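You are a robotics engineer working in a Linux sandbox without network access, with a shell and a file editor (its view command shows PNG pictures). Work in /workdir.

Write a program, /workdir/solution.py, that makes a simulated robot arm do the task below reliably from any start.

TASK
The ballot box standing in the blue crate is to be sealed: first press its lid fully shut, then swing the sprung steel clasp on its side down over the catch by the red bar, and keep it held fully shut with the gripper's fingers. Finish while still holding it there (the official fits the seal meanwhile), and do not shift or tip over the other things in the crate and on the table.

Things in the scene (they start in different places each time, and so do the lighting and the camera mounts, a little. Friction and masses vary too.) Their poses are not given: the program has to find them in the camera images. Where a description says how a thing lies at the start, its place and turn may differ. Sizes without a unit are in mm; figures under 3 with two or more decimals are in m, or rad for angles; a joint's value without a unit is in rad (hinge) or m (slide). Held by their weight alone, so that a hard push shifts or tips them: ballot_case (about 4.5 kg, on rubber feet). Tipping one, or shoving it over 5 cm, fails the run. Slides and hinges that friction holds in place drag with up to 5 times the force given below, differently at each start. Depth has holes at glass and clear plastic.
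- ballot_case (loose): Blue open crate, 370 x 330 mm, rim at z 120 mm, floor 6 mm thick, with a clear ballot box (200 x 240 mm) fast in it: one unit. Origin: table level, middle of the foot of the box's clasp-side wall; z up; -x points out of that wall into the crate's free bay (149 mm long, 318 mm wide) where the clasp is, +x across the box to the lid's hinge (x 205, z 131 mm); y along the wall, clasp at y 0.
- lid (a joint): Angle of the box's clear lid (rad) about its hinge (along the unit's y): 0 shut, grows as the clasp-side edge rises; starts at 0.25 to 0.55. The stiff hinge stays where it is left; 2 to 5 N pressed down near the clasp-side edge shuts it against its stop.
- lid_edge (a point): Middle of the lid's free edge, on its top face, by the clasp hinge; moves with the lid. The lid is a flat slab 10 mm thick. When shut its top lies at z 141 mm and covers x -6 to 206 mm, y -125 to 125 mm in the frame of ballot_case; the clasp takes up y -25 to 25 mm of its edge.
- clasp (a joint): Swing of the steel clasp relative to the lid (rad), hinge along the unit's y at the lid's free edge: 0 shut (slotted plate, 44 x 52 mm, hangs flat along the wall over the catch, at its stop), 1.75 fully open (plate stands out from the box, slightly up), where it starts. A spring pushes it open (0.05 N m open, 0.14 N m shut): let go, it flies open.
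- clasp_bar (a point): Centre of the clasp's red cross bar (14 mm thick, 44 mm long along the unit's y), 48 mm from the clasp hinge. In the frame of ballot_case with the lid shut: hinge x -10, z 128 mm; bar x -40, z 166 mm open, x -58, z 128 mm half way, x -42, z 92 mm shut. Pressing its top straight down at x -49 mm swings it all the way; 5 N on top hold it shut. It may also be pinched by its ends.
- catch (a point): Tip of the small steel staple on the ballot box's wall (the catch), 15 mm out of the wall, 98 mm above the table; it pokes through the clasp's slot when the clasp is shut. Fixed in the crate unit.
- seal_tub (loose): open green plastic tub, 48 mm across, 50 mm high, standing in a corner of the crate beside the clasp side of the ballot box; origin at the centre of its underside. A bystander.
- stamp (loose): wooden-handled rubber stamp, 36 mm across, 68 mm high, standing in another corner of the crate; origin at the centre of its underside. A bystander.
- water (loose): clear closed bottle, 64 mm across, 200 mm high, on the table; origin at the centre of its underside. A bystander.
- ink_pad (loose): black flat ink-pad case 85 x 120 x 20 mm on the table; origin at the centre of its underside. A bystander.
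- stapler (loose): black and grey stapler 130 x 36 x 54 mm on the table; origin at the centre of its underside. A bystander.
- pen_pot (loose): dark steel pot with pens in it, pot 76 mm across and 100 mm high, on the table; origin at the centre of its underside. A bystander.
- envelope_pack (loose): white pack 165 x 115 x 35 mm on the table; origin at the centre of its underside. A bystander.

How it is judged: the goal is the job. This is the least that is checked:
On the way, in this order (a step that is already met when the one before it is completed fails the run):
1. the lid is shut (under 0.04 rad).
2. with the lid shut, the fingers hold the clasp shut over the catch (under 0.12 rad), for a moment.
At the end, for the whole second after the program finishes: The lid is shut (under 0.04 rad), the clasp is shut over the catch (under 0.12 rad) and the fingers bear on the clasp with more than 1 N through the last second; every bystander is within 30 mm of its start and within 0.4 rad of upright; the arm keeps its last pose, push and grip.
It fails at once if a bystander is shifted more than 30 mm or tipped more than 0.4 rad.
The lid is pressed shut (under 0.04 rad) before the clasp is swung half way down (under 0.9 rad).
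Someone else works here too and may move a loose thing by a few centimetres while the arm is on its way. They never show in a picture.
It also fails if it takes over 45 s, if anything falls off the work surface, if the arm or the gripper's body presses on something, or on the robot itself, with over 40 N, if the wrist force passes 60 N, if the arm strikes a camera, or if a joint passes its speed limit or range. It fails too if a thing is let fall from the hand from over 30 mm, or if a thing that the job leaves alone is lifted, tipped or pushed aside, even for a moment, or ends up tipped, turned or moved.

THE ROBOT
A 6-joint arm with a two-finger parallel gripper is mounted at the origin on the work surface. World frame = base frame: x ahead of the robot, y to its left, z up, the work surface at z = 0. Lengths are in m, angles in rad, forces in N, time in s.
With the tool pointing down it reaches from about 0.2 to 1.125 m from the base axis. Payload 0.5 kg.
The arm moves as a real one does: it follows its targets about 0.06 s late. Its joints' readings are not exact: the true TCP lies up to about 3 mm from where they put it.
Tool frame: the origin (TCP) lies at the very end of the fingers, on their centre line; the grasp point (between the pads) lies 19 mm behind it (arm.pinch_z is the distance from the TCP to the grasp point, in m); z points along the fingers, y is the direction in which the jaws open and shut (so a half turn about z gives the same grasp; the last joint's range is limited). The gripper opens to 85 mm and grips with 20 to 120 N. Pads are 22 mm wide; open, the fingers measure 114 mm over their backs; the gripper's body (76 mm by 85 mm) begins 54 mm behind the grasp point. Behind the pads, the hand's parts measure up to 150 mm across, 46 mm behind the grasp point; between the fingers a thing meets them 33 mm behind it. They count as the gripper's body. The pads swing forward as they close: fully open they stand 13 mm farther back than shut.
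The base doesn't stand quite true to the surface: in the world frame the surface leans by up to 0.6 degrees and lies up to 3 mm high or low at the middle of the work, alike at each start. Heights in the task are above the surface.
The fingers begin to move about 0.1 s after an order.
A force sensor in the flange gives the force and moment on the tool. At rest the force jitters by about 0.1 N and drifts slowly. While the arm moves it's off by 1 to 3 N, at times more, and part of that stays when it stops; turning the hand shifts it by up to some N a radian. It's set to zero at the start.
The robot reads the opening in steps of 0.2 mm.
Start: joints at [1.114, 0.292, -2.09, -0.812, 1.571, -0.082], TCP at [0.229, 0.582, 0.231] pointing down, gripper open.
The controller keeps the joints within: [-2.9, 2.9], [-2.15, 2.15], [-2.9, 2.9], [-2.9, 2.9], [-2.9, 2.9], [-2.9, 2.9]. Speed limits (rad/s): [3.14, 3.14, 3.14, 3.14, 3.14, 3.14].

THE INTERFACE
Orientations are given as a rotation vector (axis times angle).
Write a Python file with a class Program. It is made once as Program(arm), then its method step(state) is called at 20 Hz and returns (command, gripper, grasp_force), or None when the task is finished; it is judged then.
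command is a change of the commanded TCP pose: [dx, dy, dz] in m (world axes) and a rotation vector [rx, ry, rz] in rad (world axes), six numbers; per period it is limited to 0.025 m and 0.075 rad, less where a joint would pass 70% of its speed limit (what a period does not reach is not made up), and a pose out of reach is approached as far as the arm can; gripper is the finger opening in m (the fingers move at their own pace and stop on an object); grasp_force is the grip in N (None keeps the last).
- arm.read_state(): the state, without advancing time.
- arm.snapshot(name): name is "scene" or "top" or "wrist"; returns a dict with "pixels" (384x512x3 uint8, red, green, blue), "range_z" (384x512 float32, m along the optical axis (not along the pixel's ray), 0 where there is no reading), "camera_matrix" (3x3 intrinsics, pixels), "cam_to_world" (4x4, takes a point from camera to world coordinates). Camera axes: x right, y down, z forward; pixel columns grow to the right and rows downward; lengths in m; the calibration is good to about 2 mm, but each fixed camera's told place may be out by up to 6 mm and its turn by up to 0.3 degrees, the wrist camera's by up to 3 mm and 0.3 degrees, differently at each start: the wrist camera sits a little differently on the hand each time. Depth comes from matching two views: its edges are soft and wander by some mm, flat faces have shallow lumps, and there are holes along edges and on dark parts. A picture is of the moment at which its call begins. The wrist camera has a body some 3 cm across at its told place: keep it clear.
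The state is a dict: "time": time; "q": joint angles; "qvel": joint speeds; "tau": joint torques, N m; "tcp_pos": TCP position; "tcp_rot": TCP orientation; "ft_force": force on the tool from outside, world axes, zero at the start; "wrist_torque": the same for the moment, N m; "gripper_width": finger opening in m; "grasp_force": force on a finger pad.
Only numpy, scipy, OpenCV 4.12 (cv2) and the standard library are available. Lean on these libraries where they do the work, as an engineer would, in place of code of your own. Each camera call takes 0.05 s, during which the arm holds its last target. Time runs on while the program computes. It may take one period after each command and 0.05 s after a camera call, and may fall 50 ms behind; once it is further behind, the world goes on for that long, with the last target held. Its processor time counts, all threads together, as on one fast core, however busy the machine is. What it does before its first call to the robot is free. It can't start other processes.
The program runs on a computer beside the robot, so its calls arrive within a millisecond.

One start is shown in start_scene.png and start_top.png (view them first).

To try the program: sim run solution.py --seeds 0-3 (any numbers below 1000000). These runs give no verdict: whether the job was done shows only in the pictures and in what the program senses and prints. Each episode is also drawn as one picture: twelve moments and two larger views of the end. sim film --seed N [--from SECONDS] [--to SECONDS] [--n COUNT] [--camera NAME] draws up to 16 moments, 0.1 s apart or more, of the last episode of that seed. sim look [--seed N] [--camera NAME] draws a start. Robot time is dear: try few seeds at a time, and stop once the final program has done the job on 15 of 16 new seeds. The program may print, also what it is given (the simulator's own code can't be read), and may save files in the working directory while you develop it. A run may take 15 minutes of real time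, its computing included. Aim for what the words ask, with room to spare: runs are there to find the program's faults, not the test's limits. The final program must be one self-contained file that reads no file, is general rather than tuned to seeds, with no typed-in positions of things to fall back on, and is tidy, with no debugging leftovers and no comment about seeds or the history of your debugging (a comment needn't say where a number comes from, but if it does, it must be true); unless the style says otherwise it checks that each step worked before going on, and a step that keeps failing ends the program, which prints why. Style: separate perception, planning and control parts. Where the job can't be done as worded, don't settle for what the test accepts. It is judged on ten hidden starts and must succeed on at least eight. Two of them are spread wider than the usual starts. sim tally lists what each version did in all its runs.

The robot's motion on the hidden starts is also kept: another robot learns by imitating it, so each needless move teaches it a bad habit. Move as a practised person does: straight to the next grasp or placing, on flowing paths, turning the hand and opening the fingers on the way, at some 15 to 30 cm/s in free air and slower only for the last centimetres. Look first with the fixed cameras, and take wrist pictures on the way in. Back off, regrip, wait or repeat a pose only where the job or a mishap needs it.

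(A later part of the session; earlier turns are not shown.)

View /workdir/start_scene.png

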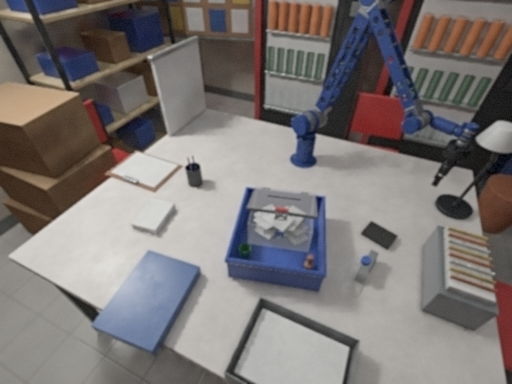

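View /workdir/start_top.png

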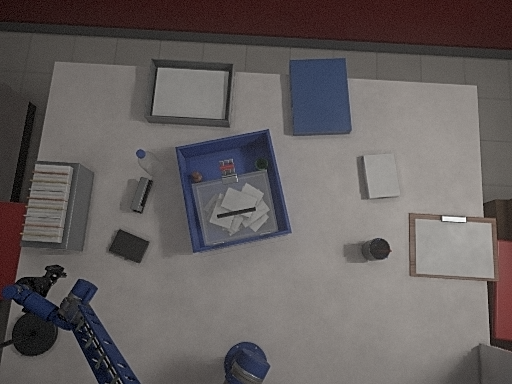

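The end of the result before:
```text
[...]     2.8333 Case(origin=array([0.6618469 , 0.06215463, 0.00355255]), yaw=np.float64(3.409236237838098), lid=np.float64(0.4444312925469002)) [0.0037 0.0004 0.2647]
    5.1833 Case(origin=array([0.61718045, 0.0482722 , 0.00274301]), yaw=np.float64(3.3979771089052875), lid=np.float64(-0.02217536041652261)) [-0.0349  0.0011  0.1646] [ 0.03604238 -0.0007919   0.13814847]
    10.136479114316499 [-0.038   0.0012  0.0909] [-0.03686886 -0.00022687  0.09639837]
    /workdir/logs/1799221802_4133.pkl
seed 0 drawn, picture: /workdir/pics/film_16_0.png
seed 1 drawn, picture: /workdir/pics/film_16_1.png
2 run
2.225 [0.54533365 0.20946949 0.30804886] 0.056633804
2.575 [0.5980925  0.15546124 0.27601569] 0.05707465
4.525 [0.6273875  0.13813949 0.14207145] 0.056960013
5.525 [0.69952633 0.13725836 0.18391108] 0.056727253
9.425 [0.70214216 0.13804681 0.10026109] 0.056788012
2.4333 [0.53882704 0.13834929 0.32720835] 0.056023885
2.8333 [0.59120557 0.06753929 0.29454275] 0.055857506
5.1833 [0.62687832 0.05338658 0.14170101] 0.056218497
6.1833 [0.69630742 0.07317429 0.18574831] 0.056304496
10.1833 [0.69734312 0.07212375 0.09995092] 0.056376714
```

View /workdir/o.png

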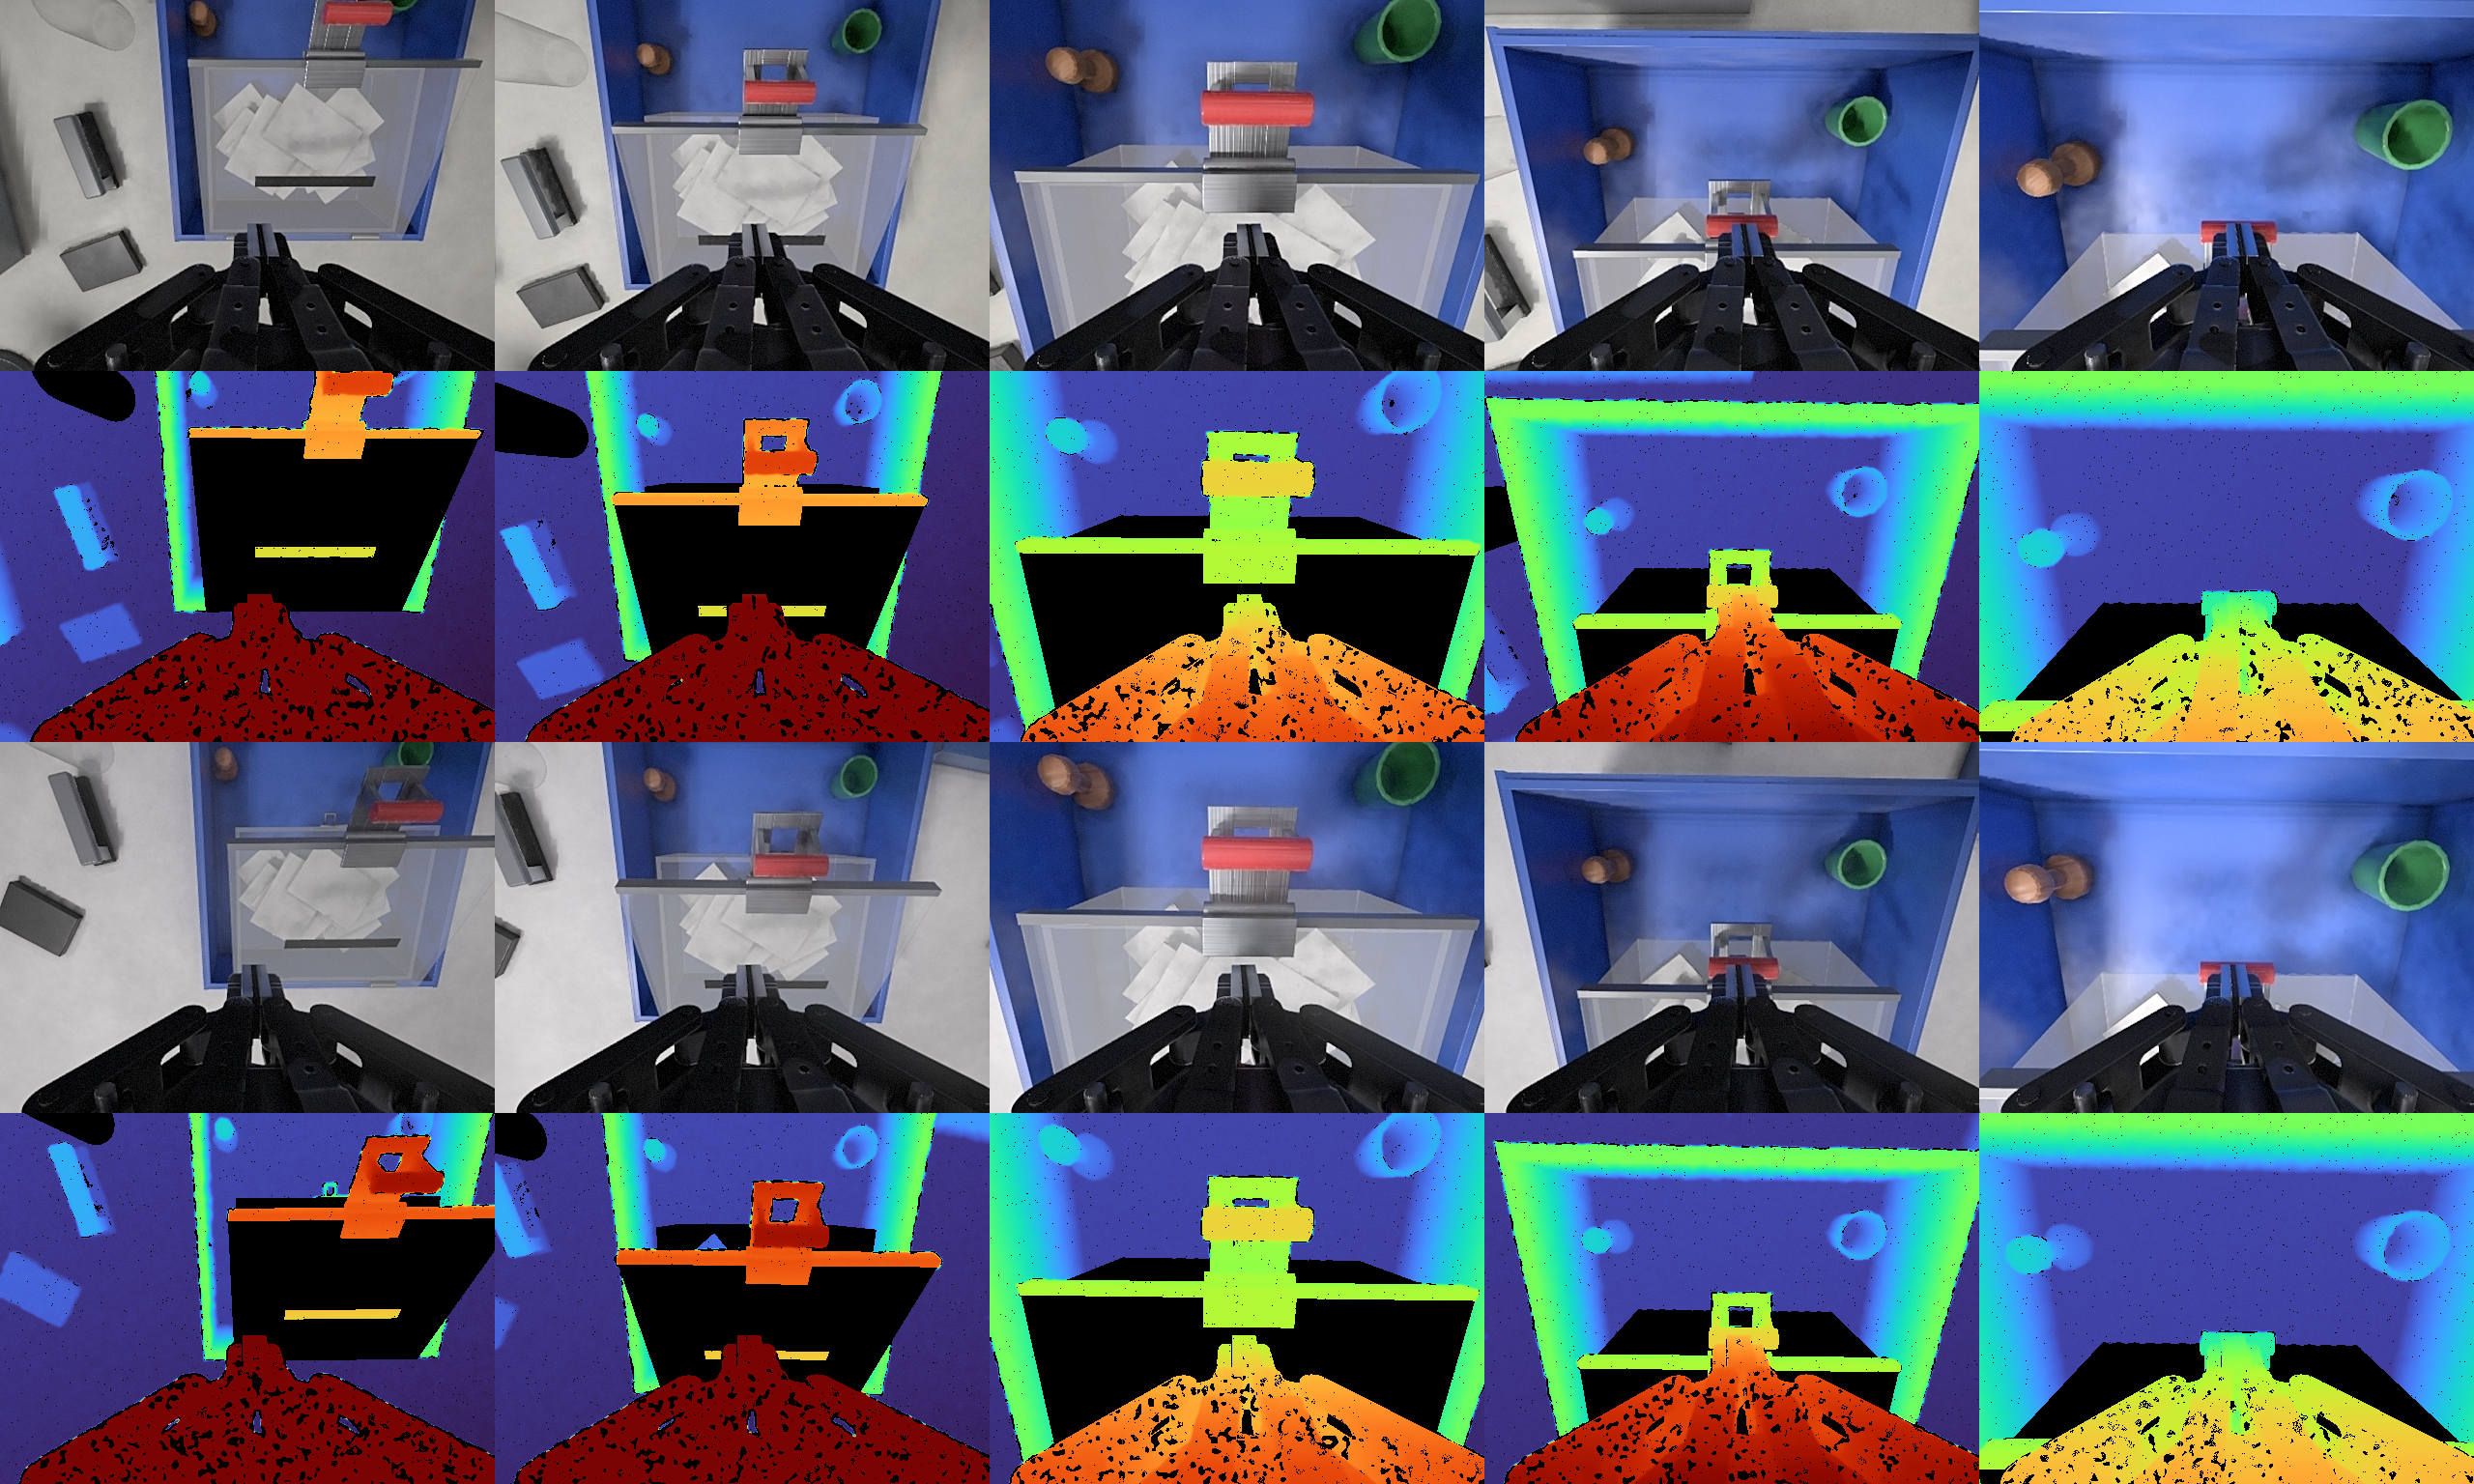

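```bash
cd /workdir; cat > tr.py <<'E'
import pickle,sys,numpy as np
np.set_printoptions(precision=1,suppress=True,linewidth=200)
L=pickle.load(open(sys.argv[1],'rb'));pp=None
for st,c,push in L['steps']:
    p=st['tcp_pos'];v=0 if pp is None else np.linalg.norm(p-pp)/(st['time']-pt);pp=p;pt=st['time']
    print('%.2f'%st['time'],p*1000,(c-p)*1000,'v%.0f'%(v*1000),st['ft_force'],'%.1f'%push,'w%.1f'%(st['gripper_width']*1000))
E
python3 tr.py $(ls logs/*|tail -1)
```

View /workdir/pics/film_16_1.png

```text
0.00 [228.4 580.9 230.1] [ 0.8 -1.1  1.1] v0 [0. 0. 0.] 0.0 w85.4
0.23 [228.4 580.9 230.1] [ 2.4 -3.4  3.2] v0 [ 0.1 -0.2 -0.1] -0.1 w85.4
0.28 [228.6 580.7 230.7] [ 4.7 -6.6  5.7] v13 [-0.2  0.8 -0.6] -0.6 w85.4
0.33 [229.9 579.3 232.9] [ 6.7 -9.9  7.6] v57 [-0.9  0.1 -0.1] -0.1 w79.9
0.38 [232.3 576.7 236.5] [  8.5 -13.2   8.9] v101 [-1.3 -0.1 -0.8] -0.8 w73.2
0.43 [235.6 572.5 240.9] [ 10.3 -16.3  10. ] v138 [-0.6  0.6 -0.4] -0.4 w66.2
0.48 [239.7 566.8 245.9] [ 12.3 -19.3  11.2] v173 [-0.   2.2  0.1] 0.1 w59.0
0.53 [244.8 559.7 251.5] [ 14.4 -22.3  12.1] v207 [-2.8  2.5  0.8] 0.8 w51.6
0.58 [250.9 551.2 257.7] [ 15.6 -24.   12.1] v243 [-0.5  3.5  0.4] 0.4 w44.0
0.63 [257.9 541.5 264.3] [ 16.  -24.7  11.3] v274 [-1.8  0.8 -2. ] -2.0 w36.1
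0.68 [265.3 531.2 270.8] [ 16.  -25.   10.2] v285 [-1.2  0.9 -1.6] -1.6 w28.2
0.73 [272.8 520.8 276.9] [ 16.  -25.2   9.1] v285 [-1.9  0.9 -3. ] -3.0 w20.2
0.78 [280.4 510.2 282.6] [ 16.1 -25.3   8.3] v284 [-1.2  0.2 -1.4] -1.4 w12.3
0.83 [288.  499.5 287.9] [ 16.1 -25.5   7.5] v283 [-2.7 -0.5  0.3] 0.3 w4.6
0.88 [295.7 488.8 292.8] [ 16.1 -25.6   6.9] v282 [-2.3 -0.1 -0.1] -0.1 w0.2
0.93 [303.4 477.9 297.3] [ 16.2 -25.7   6.3] v281 [-3.3 -0.1 -0.9] -0.9 w0.0
0.98 [311.2 467.  301.6] [ 16.2 -25.8   5.7] v281 [-1.2 -0.7  0. ] 0.0 w0.0
1.03 [319.  456.1 305.7] [ 16.2 -26.    5.2] v281 [-3.3 -1.5  2. ] 2.0 w0.0
1.08 [326.8 445.1 309.5] [ 16.3 -26.1   4.7] v281 [-3.9  0.1  1. ] 1.0 w0.0
1.13 [334.7 434.  313. ] [ 16.3 -26.2   4.2] v281 [-4.1  0.4 -0.6] -0.6 w0.0
1.18 [342.6 422.9 316.3] [ 16.3 -26.2   3.8] v281 [-4.4 -0.4 -0.9] -0.9 w0.0
1.23 [350.5 411.8 319.4] [ 16.3 -26.3   3.3] v281 [-3.2  0.7 -0.2] -0.2 w0.0
1.28 [358.5 400.6 322.4] [ 16.3 -26.4   2.8] v281 [-2.2  0.8  0.8] 0.8 w0.0
1.33 [366.5 389.4 325. ] [ 16.2 -26.4   2.4] v281 [-1.5 -0.3  1.1] 1.1 w0.0
1.38 [374.6 378.1 327.5] [ 16.2 -26.5   1.9] v281 [-1.3  1.   1. ] 1.0 w0.0
1.43 [382.6 366.8 329.8] [ 16.2 -26.5   1.5] v281 [-0.1  1.8 -1.9] -1.9 w0.0
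1.48 [390.7 355.5 331.9] [ 16.1 -26.5   1. ] v281 [-2.1  0.6  1.1] 1.1 w0.0
1.53 [398.8 344.2 333.7] [ 16.1 -26.6   0.6] v281 [-3.5  1.2  0.5] 0.5 w0.0
1.58 [406.8 332.7 335.2] [ 16.2 -26.5   0.3] v281 [-3.4  1.5 -1.5] -1.5 w0.0
1.63 [414.6 321.1 336.3] [ 16.4 -26.3   0.3] v280 [-3.9  1.3 -1. ] -1.0 w0.0
1.68 [422.3 309.5 336.9] [ 16.8 -26.1   0.4] v279 [-3.6  0.1  0. ] 0.0 w0.0
1.73 [429.8 297.8 337.2] [ 17.4 -25.8   0.7] v279 [-3.3  0.9 -0.5] -0.5 w0.0
1.78 [437.2 286.  337.1] [ 18.1 -25.4   1.2] v278 [-4.1  0.9  0.9] 0.9 w0.0
1.83 [444.3 274.1 336.8] [ 19.  -25.    1.6] v277 [-3.1  0.5  1.8] 1.8 w0.0
1.88 [451.9 262.5 337.5] [ 19.6 -24.8   0.8] v277 [-3.7  1.2  1.7] 1.7 w0.0
1.93 [459.7 251.  338.9] [ 19.8 -24.7  -1. ] v279 [-1.1  0.9 -0.8] -0.8 w0.0
1.98 [467.5 239.6 340.4] [ 20.1 -24.7  -3.2] v279 [-3.6 -0.1  1.1] 1.1 w0.0
2.03 [475.4 228.2 341. ] [ 20.3 -24.7  -4.7] v277 [-2.9  1.   0.2] 0.2 w0.0
2.08 [483.1 216.7 340.7] [ 20.7 -24.6  -5.7] v276 [-1.6  1.6  0.1] 0.1 w0.0
2.13 [490.7 205.3 339.7] [ 21.1 -24.5  -6.4] v276 [-5.   2.1 -0.6] -0.6 w0.0
2.18 [498.7 194.  338.6] [ 21.  -24.5  -7.2] v278 [-1.8  1.1 -0.4] -0.4 w0.0
2.23 [506.8 182.8 337.2] [ 20.9 -24.6  -8.2] v278 [-0.3  0.5 -0.7] -0.7 w0.0
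2.28 [514.9 171.6 335.3] [ 20.8 -24.5  -9.2] v278 [-1.6  0.7  1.5] 1.5 w0.0
2.33 [522.9 160.4 333.1] [ 20.6 -24.5 -10.3] v278 [-2.6 -0.2  0.7] 0.7 w0.0
2.38 [530.9 149.3 330.4] [ 20.4 -24.4 -11.5] v279 [-2.6  0.9  0.9] 0.9 w0.0
2.43 [538.8 138.3 327.2] [ 20.3 -24.4 -12. ] v279 [-3.9 -1.6  0.1] 0.1 w0.0
2.53 [548.9 124.2 321.5] [ 18.  -21.2 -10. ] v183 [-5.1  3.   0.4] 0.4 w0.0
2.58 [555.  116.3 319.1] [ 19.6 -24.3 -11.6] v205 [-3.   2.2  0.1] 0.1 w0.0
2.63 [562.8 106.  315.8] [ 19.2 -24.3 -13.3] v266 [-2.7  0.5  1.2] 1.2 w0.0
2.68 [570.9  95.2 311.8] [ 17.6 -22.6 -15.2] v281 [-2.8 -1.4  1.4] 1.4 w0.0
2.73 [578.5  84.8 307.1] [ 15.4 -19.8 -17.6] v275 [-3.1 -1.1  1.5] 1.5 w0.0
2.78 [585.4  75.4 301.4] [ 12.7 -16.4 -20. ] v259 [-2.5  0.1  2.7] 2.7 w0.0
2.83 [591.2  67.5 294.5] [ 10.4 -14.1 -20.6] v239 [-2.2 -0.7  1.1] 1.1 w0.0
2.93 [597.5  59.3 283.9] [  6.   -9.3 -18.2] v148 [-4.6  0.9  1.5] 1.5 w0.0
2.98 [601.7  55.7 279.9] [  2.7  -7.4 -22.2] v138 [-3.9 -0.3  0.2] 0.2 w0.0
3.03 [605.6  52.2 273.7] [ -0.8  -4.8 -23.3] v162 [-1.2 -0.9  0.5] 0.5 w0.0
3.08 [607.2  50.  265.8] [ -2.1  -3.1 -21.6] v168 [-2.9 -0.9 -1. ] -1.0 w0.0
3.13 [607.5  48.9 257.8] [ -2.3  -2.2 -19.1] v162 [-3.5 -0.3  0.7] 0.7 w0.0
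3.18 [607.5  48.4 250.7] [ -2.3  -1.7 -16.5] v141 [-2.9 -0.5 -0.5] -0.5 w0.0
3.23 [607.5  48.2 244.7] [ -2.2  -1.5 -14.5] v120 [-2.   0.1 -1.4] 0.0 w0.0
3.28 [607.2  48.1 239.5] [ -2.   -1.4 -13.2] v106 [-2.2  0.3 -0.5] 0.9 w0.0
3.33 [607.   48.  234.7] [ -1.7  -1.4 -12.4] v95 [-3.7 -0.1 -0.9] 0.5 w0.0
3.38 [606.8  48.  230.2] [ -0.5  -1.1 -11.7] v90 [-3.  -1.2 -0. ] 1.4 w0.0
3.43 [606.7  47.9 225.7] [  1.4  -0.5 -10.7] v90 [-2.5 -0.3  0.7] 2.1 w0.0
3.48 [607.2  47.9 221.4] [  2.6  -0.1 -10. ] v87 [-2.3  0.1 -0.5] 0.9 w0.0
3.53 [608.7  48.  217.5] [ 2.6  0.3 -9.8] v83 [-5.3  0.8  2.5] 3.9 w-0.0
3.58 [610.4  48.2 213.8] [ 2.5  0.5 -9.7] v82 [-3.8  0.8  2.5] 3.9 w-0.0
3.63 [611.8  48.2 209.8] [ 2.6  1.  -9.4] v84 [-2.6  0.4  2.5] 3.9 w-0.0
3.68 [613.1  48.2 205.8] [ 2.6  1.3 -9.1] v85 [-3.2  0.8  2.2] 3.7 w-0.0
3.73 [614.4  48.2 201.7] [ 2.6  1.7 -8.9] v85 [-2.4  1.2  3. ] 4.4 w-0.0
3.78 [615.7  48.2 197.7] [ 2.5  2.  -8.6] v84 [-2.5  1.8  3.6] 5.1 w-0.0
3.83 [617.   48.2 193.8] [ 2.4  2.3 -8.5] v83 [-3.1  0.8  2.8] 4.2 w-0.0
3.88 [618.3  48.6 189.9] [ 2.1  2.2 -8.5] v81 [-2.8  0.2  3.6] 5.0 w-0.0
3.93 [619.5  49.  186.1] [ 1.9  2.  -8.6] v81 [-3.4 -0.4  2. ] 3.5 w-0.0
3.98 [620.7  49.4 182.3] [ 1.6  1.9 -8.6] v80 [-3.7 -1.1  2.8] 4.2 w-0.0
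4.03 [621.8  49.7 178.4] [ 1.2  1.8 -8.7] v80 [-4.  -0.8  2.3] 3.7 w-0.0
4.08 [622.9  50.2 174.7] [ 0.9  1.5 -8.9] v80 [-4.1 -1.4  2.3] 3.8 w-0.0
4.13 [624.1  50.7 171. ] [ 0.3  1.2 -9.1] v78 [-4.1 -1.4  2.8] 4.2 w-0.0
4.18 [625.4  51.3 167.4] [-0.4  0.7 -9.5] v76 [-4.4 -1.6  2.8] 4.3 w-0.0
4.23 [626.3  51.8 163.7] [-0.9  0.4 -9.3] v77 [-3.3 -2.3  2.3] 3.7 w-0.0
4.28 [626.9  52.1 159.9] [-1.3  0.1 -7.9] v77 [-3.  -1.3  2.6] 4.0 w0.0
4.33 [627.4  52.4 156.5] [-1.7 -0.2 -5.2] v70 [-2.5 -1.7  3.2] 4.7 w-0.0
4.38 [627.5  52.7 153.8] [-1.7 -0.4 -3.3] v53 [-1.8 -0.4  2.6] 4.0 w-0.0
4.43 [627.3  52.9 152.4] [-1.5 -0.6 -2.6] v28 [-1.8 -1.4  2.6] 4.0 w-0.0
4.48 [627.2  53.  151.8] [-1.3 -0.7 -2.8] v12 [-1.9 -1.5  2.9] 4.3 w-0.0
4.53 [627.2  53.1 151.4] [-1.3 -0.8 -3.1] v9 [-1.6 -1.4  2.7] 4.2 w-0.0
4.58 [627.2  53.1 150.9] [-1.2 -0.8 -3.3] v11 [-1.4 -1.3  3.3] 4.7 w-0.0
4.63 [627.1  53.2 150.2] [-1.1 -0.8 -3.4] v13 [-0.9 -1.   3.1] 4.6 w-0.0
4.68 [627.1  53.2 149.5] [-1.  -0.9 -3.4] v15 [-1.3 -0.8  2.9] 4.3 w-0.0
4.73 [627.   53.3 148.7] [-0.9 -0.9 -3.4] v16 [-1.2 -0.5  3.3] 4.7 w-0.0
4.78 [626.9  53.3 147.8] [-0.8 -0.9 -3.3] v17 [-1.2 -0.3  3.1] 4.5 w-0.0
4.83 [626.9  53.3 147. ] [-0.7 -1.  -3.2] v17 [-1.1 -0.1  3.7] 5.1 w-0.0
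4.88 [626.8  53.4 146.2] [-0.6 -1.  -3.1] v17 [-1.  -0.6  3.5] 4.9 w-0.0
4.93 [626.8  53.4 145.3] [-0.5 -1.  -3. ] v17 [-1.6 -0.3  3.3] 4.7 w-0.0
4.98 [626.8  53.4 144.5] [-0.5 -1.  -2.9] v17 [-1.6 -1.1  3.6] 5.0 w-0.0
5.03 [626.8  53.4 143.7] [-0.4 -1.  -2.8] v16 [-1.2 -0.3  3.6] 5.0 w-0.0
5.08 [626.8  53.4 142.9] [-0.4 -0.9 -2.8] v16 [-1.6  0.5  3.2] 4.6 w-0.0
5.13 [626.8  53.4 142.1] [-0.4 -1.  -2.7] v16 [-0.6  0.3  3.7] 5.1 w-0.0
5.18 [626.9  53.4 141.7] [-0.5 -1.   0.1] v8 [-7.6 -0.1 13.8] 15.2 w-0.0
5.28 [626.9  53.4 141.7] [-0.3 -0.9  4.4] v0 [-8.1  0.  14.1] 15.5 w0.0
5.33 [626.8  53.4 141.7] [ 0.4 -0.7 10.3] v2 [-2.6  0.3  9.4] 10.8 w0.0
5.38 [624.9  53.4 141.9] [ 3.6 -0.4 17.5] v38 [-1.7 -0.7  0.9] 2.3 w-0.0
5.43 [621.7  53.4 143.1] [ 8.9  0.2 23.5] v69 [-3.3 -0.8 -2.6] -1.2 w0.0
5.48 [621.3  53.6 147.9] [12.1  0.7 25.6] v97 [-3.5  0.2 -1. ] 0.4 w0.0
5.53 [623.4  54.2 154.8] [13.7  1.2 25.1] v145 [-2.3 -0.1  0.2] 1.6 w0.0
5.58 [626.7  54.9 162.1] [14.9  1.7 23.7] v160 [-2.6 -0.1 -0.4] 1.0 w0.0
5.63 [630.7  55.9 168.8] [16.2  2.1 22. ] v159 [-2.3  0.6  0.3] 1.7 w0.0
5.68 [635.5  57.2 174.9] [17.4  2.5 20.2] v156 [-2.9  0.1 -0.6] 0.8 w0.0
5.73 [640.9  58.6 180.2] [18.5  2.9 18.1] v154 [-3.6  1.1  0.5] 1.9 w0.0
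5.78 [646.9  60.2 184.9] [19.5  3.2 15.4] v157 [-2.8 -0.1 -1.4] -0.0 w0.0
5.83 [653.6  61.9 190.4] [19.9  3.4 10.8] v177 [-3.  -0.2  0.2] 1.6 w0.0
5.88 [661.1  63.9 195.1] [19.6  3.5  5.8] v181 [-3.4  0.   0.2] 1.6 w0.0
5.93 [668.7  65.8 197.7] [19.1  3.4  1.3] v165 [-2.8 -0.2  0.4] 1.8 w0.0
5.98 [676.1  67.8 198.2] [17.3  3.  -2.4] v154 [-5.  -1.5  0.2] 1.6 w0.0
6.03 [683.2  69.7 197. ] [14.2  2.2 -5.3] v149 [-2.6 -1.3  2.1] 3.5 w0.0
6.08 [689.4  71.4 194.2] [10.   1.1 -6.9] v140 [-1.  -0.7  1.5] 2.9 w0.0
6.13 [693.6  72.5 190.1] [ 6.5  0.1 -6.5] v120 [-1.7  0.6 -0.2] 1.2 w0.0
6.18 [696.3  73.2 185.7] [ 3.8 -0.5 -5.7] v104 [-2.3 -0.   0.2] 0.0 w0.0
6.28 [697.9  73.4 180.5] [ 2.2 -0.8 -4. ] v54 [-3.3 -0.  -0.2] -0.4 w0.0
6.33 [699.3  73.5 179.6] [ 3.4 -0.1 -5.3] v34 [-3.4  0.  -0.2] -0.3 w0.0
6.38 [700.5  73.5 177.6] [ 4.6  0.5 -5.8] v46 [-3.3 -0.2  0.7] 0.5 w0.0
6.43 [701.4  73.9 174.5] [ 5.9  0.8 -5.3] v65 [-2.5  0.7  0.1] -0.0 w0.0
6.48 [704.1  74.6 172.5] [ 5.2  0.6 -6.1] v69 [-2.7 -0.5  0.7] 0.6 w0.0
6.53 [706.9  75.3 170.3] [ 4.3  0.4 -6.8] v72 [-2.6  0.4  1.6] 1.5 w0.0
6.58 [709.5  75.9 167.9] [ 3.4  0.2 -7.5] v72 [-3.   0.3  2.6] 2.4 w0.0
6.63 [711.9  76.6 165.4] [ 2.4 -0.  -8.1] v71 [-1.6  0.1  2.8] 2.6 w-0.0
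6.68 [714.1  77.2 162.7] [ 1.4 -0.3 -8.7] v70 [-2.5 -0.3  2.9] 2.7 w-0.0
6.73 [716.   77.7 159.9] [ 0.4 -0.5 -9.3] v69 [-0.9 -0.4  4. ] 3.9 w-0.0
6.78 [717.7  78.1 157.1] [-0.6 -0.8 -9.8] v67 [-0.3  1.7  3.5] 3.4 w-0.0
6.83 [719.3  78.5 154.2] [ -1.6  -1.  -10.4] v66 [1.3 2.3 2.8] 2.7 w-0.0
6.88 [720.4  78.8 151.1] [ -2.5  -1.3 -10.8] v65 [2.7 1.7 4.2] 4.1 w-0.0
6.93 [720.6  78.8 147.3] [ -2.7  -1.3 -10.5] v76 [-1.5  0.7  2.7] 2.6 w-0.0
6.98 [721.   78.8 143.6] [ -3.3  -1.4 -10.3] v74 [-1.2  0.3  2.3] 2.1 w-0.0
7.03 [721.5  78.8 140.3] [ -4.3  -1.5 -10.4] v68 [-0.5  0.4  2.2] 2.1 w-0.0
7.08 [721.1  78.8 136.6] [ -4.7  -1.7 -10.1] v74 [-1.3  0.   2.9] 2.8 w-0.0
7.13 [720.   78.7 132.5] [-4.5 -1.9 -9.5] v84 [-1.9  0.9  3.5] 3.3 w-0.0
7.18 [718.6  78.7 128.6] [-4.3 -2.1 -8.7] v85 [-2.2  0.3  1.4] 1.2 w-0.0
7.23 [717.   78.6 124.8] [-4.2 -2.5 -8.1] v81 [-1.1 -0.9  1.5] 1.4 w-0.0
7.28 [715.4  78.6 121.3] [-4.1 -2.8 -7.5] v78 [-1.2 -1.5  2. ] 1.8 w-0.0
7.33 [713.7  78.4 117.9] [-3.6 -3.  -6.2] v75 [-1.7 -0.5  2.9] 2.7 w-0.0
7.38 [711.9  78.3 114.9] [-2.1 -3.  -3.7] v71 [-1.9 -1.   2.5] 2.3 w-0.0
7.43 [710.2  78.2 112.6] [-0.8 -3.  -1.8] v57 [-1.6 -0.3  2. ] 1.9 w-0.0
7.48 [709.3  78.2 111.5] [-0.2 -3.1 -1.2] v29 [-1.8 -0.2  2.1] 1.9 w-0.0
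7.53 [709.2  78.2 111.3] [-0.4 -3.1 -1.5] v5 [-1.8 -0.3  2. ] 1.9 w-0.0
7.58 [709.2  78.2 111.3] [-0.8 -3.2 -1.9] v1 [-1.8 -0.4  2.6] 2.4 w-0.0
7.63 [709.1  78.1 111.1] [-1.  -3.3 -2.3] v3 [-1.3 -0.2  2.4] 2.2 w-0.0
7.68 [708.8  78.  110.8] [-1.1 -3.2 -2.4] v9 [-1.3  0.1  2.8] 2.6 w-0.0
7.73 [708.4  77.7 110.3] [-1.1 -3.1 -2.4] v14 [-1.5  0.8  3.2] 3.0 w-0.0
7.78 [707.9  77.4 109.8] [-1.  -2.8 -2.3] v15 [-1.7  0.4  3.2] 3.0 w-0.0
7.83 [707.5  77.  109.2] [-0.9 -2.6 -2.3] v16 [-2.2  1.4  3.1] 3.0 w-0.0
7.88 [707.1  76.6 108.7] [-0.9 -2.3 -2.2] v15 [-1.7  1.1  2.6] 2.4 w-0.0
7.93 [706.7  76.3 108.2] [-0.9 -2.1 -2.2] v14 [-1.9  0.8  3. ] 2.9 w-0.0
7.98 [706.4  75.9 107.8] [-1.  -1.8 -2.1] v14 [-1.7  0.8  3.4] 3.3 w-0.0
8.03 [706.   75.6 107.3] [-1.  -1.6 -2.1] v13 [-1.9  1.3  3. ] 2.9 w-0.0
8.08 [705.7  75.3 106.9] [-1.1 -1.4 -2.1] v12 [-1.9  1.3  3.3] 3.2 w-0.0
8.13 [705.4  75.1 106.5] [-1.2 -1.3 -2.1] v12 [-1.5  1.5  3.1] 2.9 w-0.0
8.18 [705.   74.8 106. ] [-1.2 -1.2 -2.1] v12 [-1.2  1.2  3. ] 2.8 w-0.0
8.23 [704.7  74.6 105.6] [-1.3 -1.1 -2.1] v12 [-1.6  1.8  2.5] 2.3 w-0.0
8.28 [704.3  74.4 105.2] [-1.3 -1.  -2.1] v12 [-2.   1.2  3. ] 2.9 w-0.0
8.33 [703.9  74.2 104.8] [-1.4 -0.9 -2.1] v12 [-1.4  0.6  2.9] 2.7 w-0.0
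8.38 [703.5  74.  104.4] [-1.4 -0.9 -2.1] v12 [-1.6  0.7  3.3] 3.1 w-0.0
8.43 [703.1  73.9 104. ] [-1.4 -0.8 -2.1] v12 [-1.3  1.   2.4] 2.3 w-0.0
8.48 [702.7  73.7 103.6] [-1.5 -0.8 -2.1] v12 [-1.2  0.8  2.5] 2.3 w-0.0
8.53 [702.2  73.6 103.2] [-1.5 -0.8 -2.1] v12 [-1.6  0.6  2.8] 2.6 w-0.0
8.58 [701.8  73.4 102.8] [-1.5 -0.7 -2.1] v12 [-1.3  0.6  2.5] 2.4 w-0.0
8.63 [701.3  73.3 102.5] [-1.5 -0.7 -2.1] v12 [-1.5  0.7  3. ] 2.9 w-0.0
8.68 [700.9  73.2 102.1] [-1.5 -0.8 -2. ] v12 [-1.2  0.2  2.5] 2.4 w-0.0
8.73 [700.4  73.1 101.7] [-1.5 -0.7 -2. ] v12 [-0.8  0.2  2.4] 2.3 w-0.0
8.78 [699.9  72.9 101.3] [-1.5 -0.7 -2. ] v12 [-0.9  0.6  2.5] 2.4 w-0.0
8.83 [699.4  72.8 101. ] [-1.5 -0.8 -2. ] v12 [-1.2  0.1  3.1] 3.0 w-0.0
8.88 [699.   72.7 100.6] [-1.5 -0.8 -2. ] v12 [-1.3 -0.1  3.1] 2.9 w-0.0
8.93 [698.6  72.6 100.4] [-1.6 -0.8 -2.1] v9 [-1.   0.3  3.4] 3.3 w-0.0
8.98 [698.5  72.6 100.4] [-2.  -0.9 -2.4] v2 [-0.5  0.8  3.9] 3.7 w-0.0
9.03 [698.4  72.6 100.3] [-2.3 -1.  -2.6] v3 [0.3 0.4 4.5] 4.3 w-0.0
9.08 [698.3  72.5 100.3] [-2.7 -1.1 -2.9] v3 [0.7 0.6 5.2] 5.0 w-0.0
9.13 [698.1  72.5 100.2] [-3.1 -1.2 -3.2] v3 [0.7 0.8 6.4] 6.2 w-0.0
9.18 [698.   72.4 100.2] [-3.5 -1.3 -3.4] v2 [1.4 0.9 7. ] 6.8 w-0.0
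9.23 [697.9  72.4 100.1] [-3.9 -1.4 -3.7] v2 [2.  1.6 7.5] 7.3 w-0.0
9.28 [697.8  72.3 100.1] [-4.3 -1.5 -3.9] v2 [2.  1.9 7.9] 7.7 w-0.0
9.33 [697.7  72.3 100.1] [-4.6 -1.6 -4.2] v3 [2.  2.  8.8] 8.6 w-0.0
9.38 [697.6  72.2 100. ] [-5.  -1.7 -4.4] v3 [2.  2.  8.9] 8.8 w-0.0
9.43 [697.5  72.2 100. ] [-5.  -1.6 -4.4] v2 [3.1 2.4 9.3] 9.1 w-0.0
9.48 [697.3  72.1  99.9] [-4.8 -1.6 -4.3] v3 [ 2.9  2.3 10.3] 10.2 w-0.0
9.53 [697.3  72.1  99.9] [-4.8 -1.6 -4.3] v0 [ 2.7  2.1 10.1] 10.0 w-0.0
9.58 [697.3  72.1 100. ] [-4.8 -1.6 -4.3] v0 [ 2.7  2.2 10.1] 10.0 w-0.0
9.63 [697.3  72.1 100. ] [-4.8 -1.6 -4.3] v0 [ 3.2  2.4 10. ] 9.8 w-0.0
9.68 [697.3  72.1 100. ] [-4.8 -1.6 -4.3] v0 [ 2.8  2.3 10.1] 9.9 w-0.0
9.73 [697.3  72.1 100. ] [-4.8 -1.6 -4.3] v0 [ 2.8  2.3 10.3] 10.1 w-0.0
9.78 [697.3  72.1  99.9] [-4.8 -1.6 -4.3] v0 [ 3.1  2.2 10. ] 9.9 w-0.0
9.83 [697.3  72.1  99.9] [-4.8 -1.6 -4.3] v0 [ 2.9  2.3 10.2] 10.0 w-0.0
9.88 [697.3  72.1 100. ] [-4.8 -1.6 -4.3] v0 [ 2.9  2.2 10.3] 10.1 w-0.0
9.93 [697.3  72.1 100. ] [-4.8 -1.6 -4.3] v0 [ 3.1  2.5 10.3] 10.1 w-0.0
9.98 [697.3  72.1 100. ] [-4.8 -1.6 -4.3] v0 [ 2.9  2.4 10.3] 10.1 w-0.0
10.03 [697.3  72.1 100. ] [-4.8 -1.6 -4.3] v0 [ 2.9  2.3 10.2] 10.1 w-0.0
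10.08 [697.3  72.1 100. ] [-4.8 -1.6 -4.3] v0 [ 3.   2.2 10.4] 10.2 w-0.0
10.13 [697.3  72.1 100. ] [-4.8 -1.6 -4.3] v0 [ 2.6  2.2 10.3] 10.1 w-0.0
10.18 [697.3  72.1 100. ] [-4.8 -1.6 -4.3] v0 [ 2.8  2.4 10.3] 10.1 w-0.0
```

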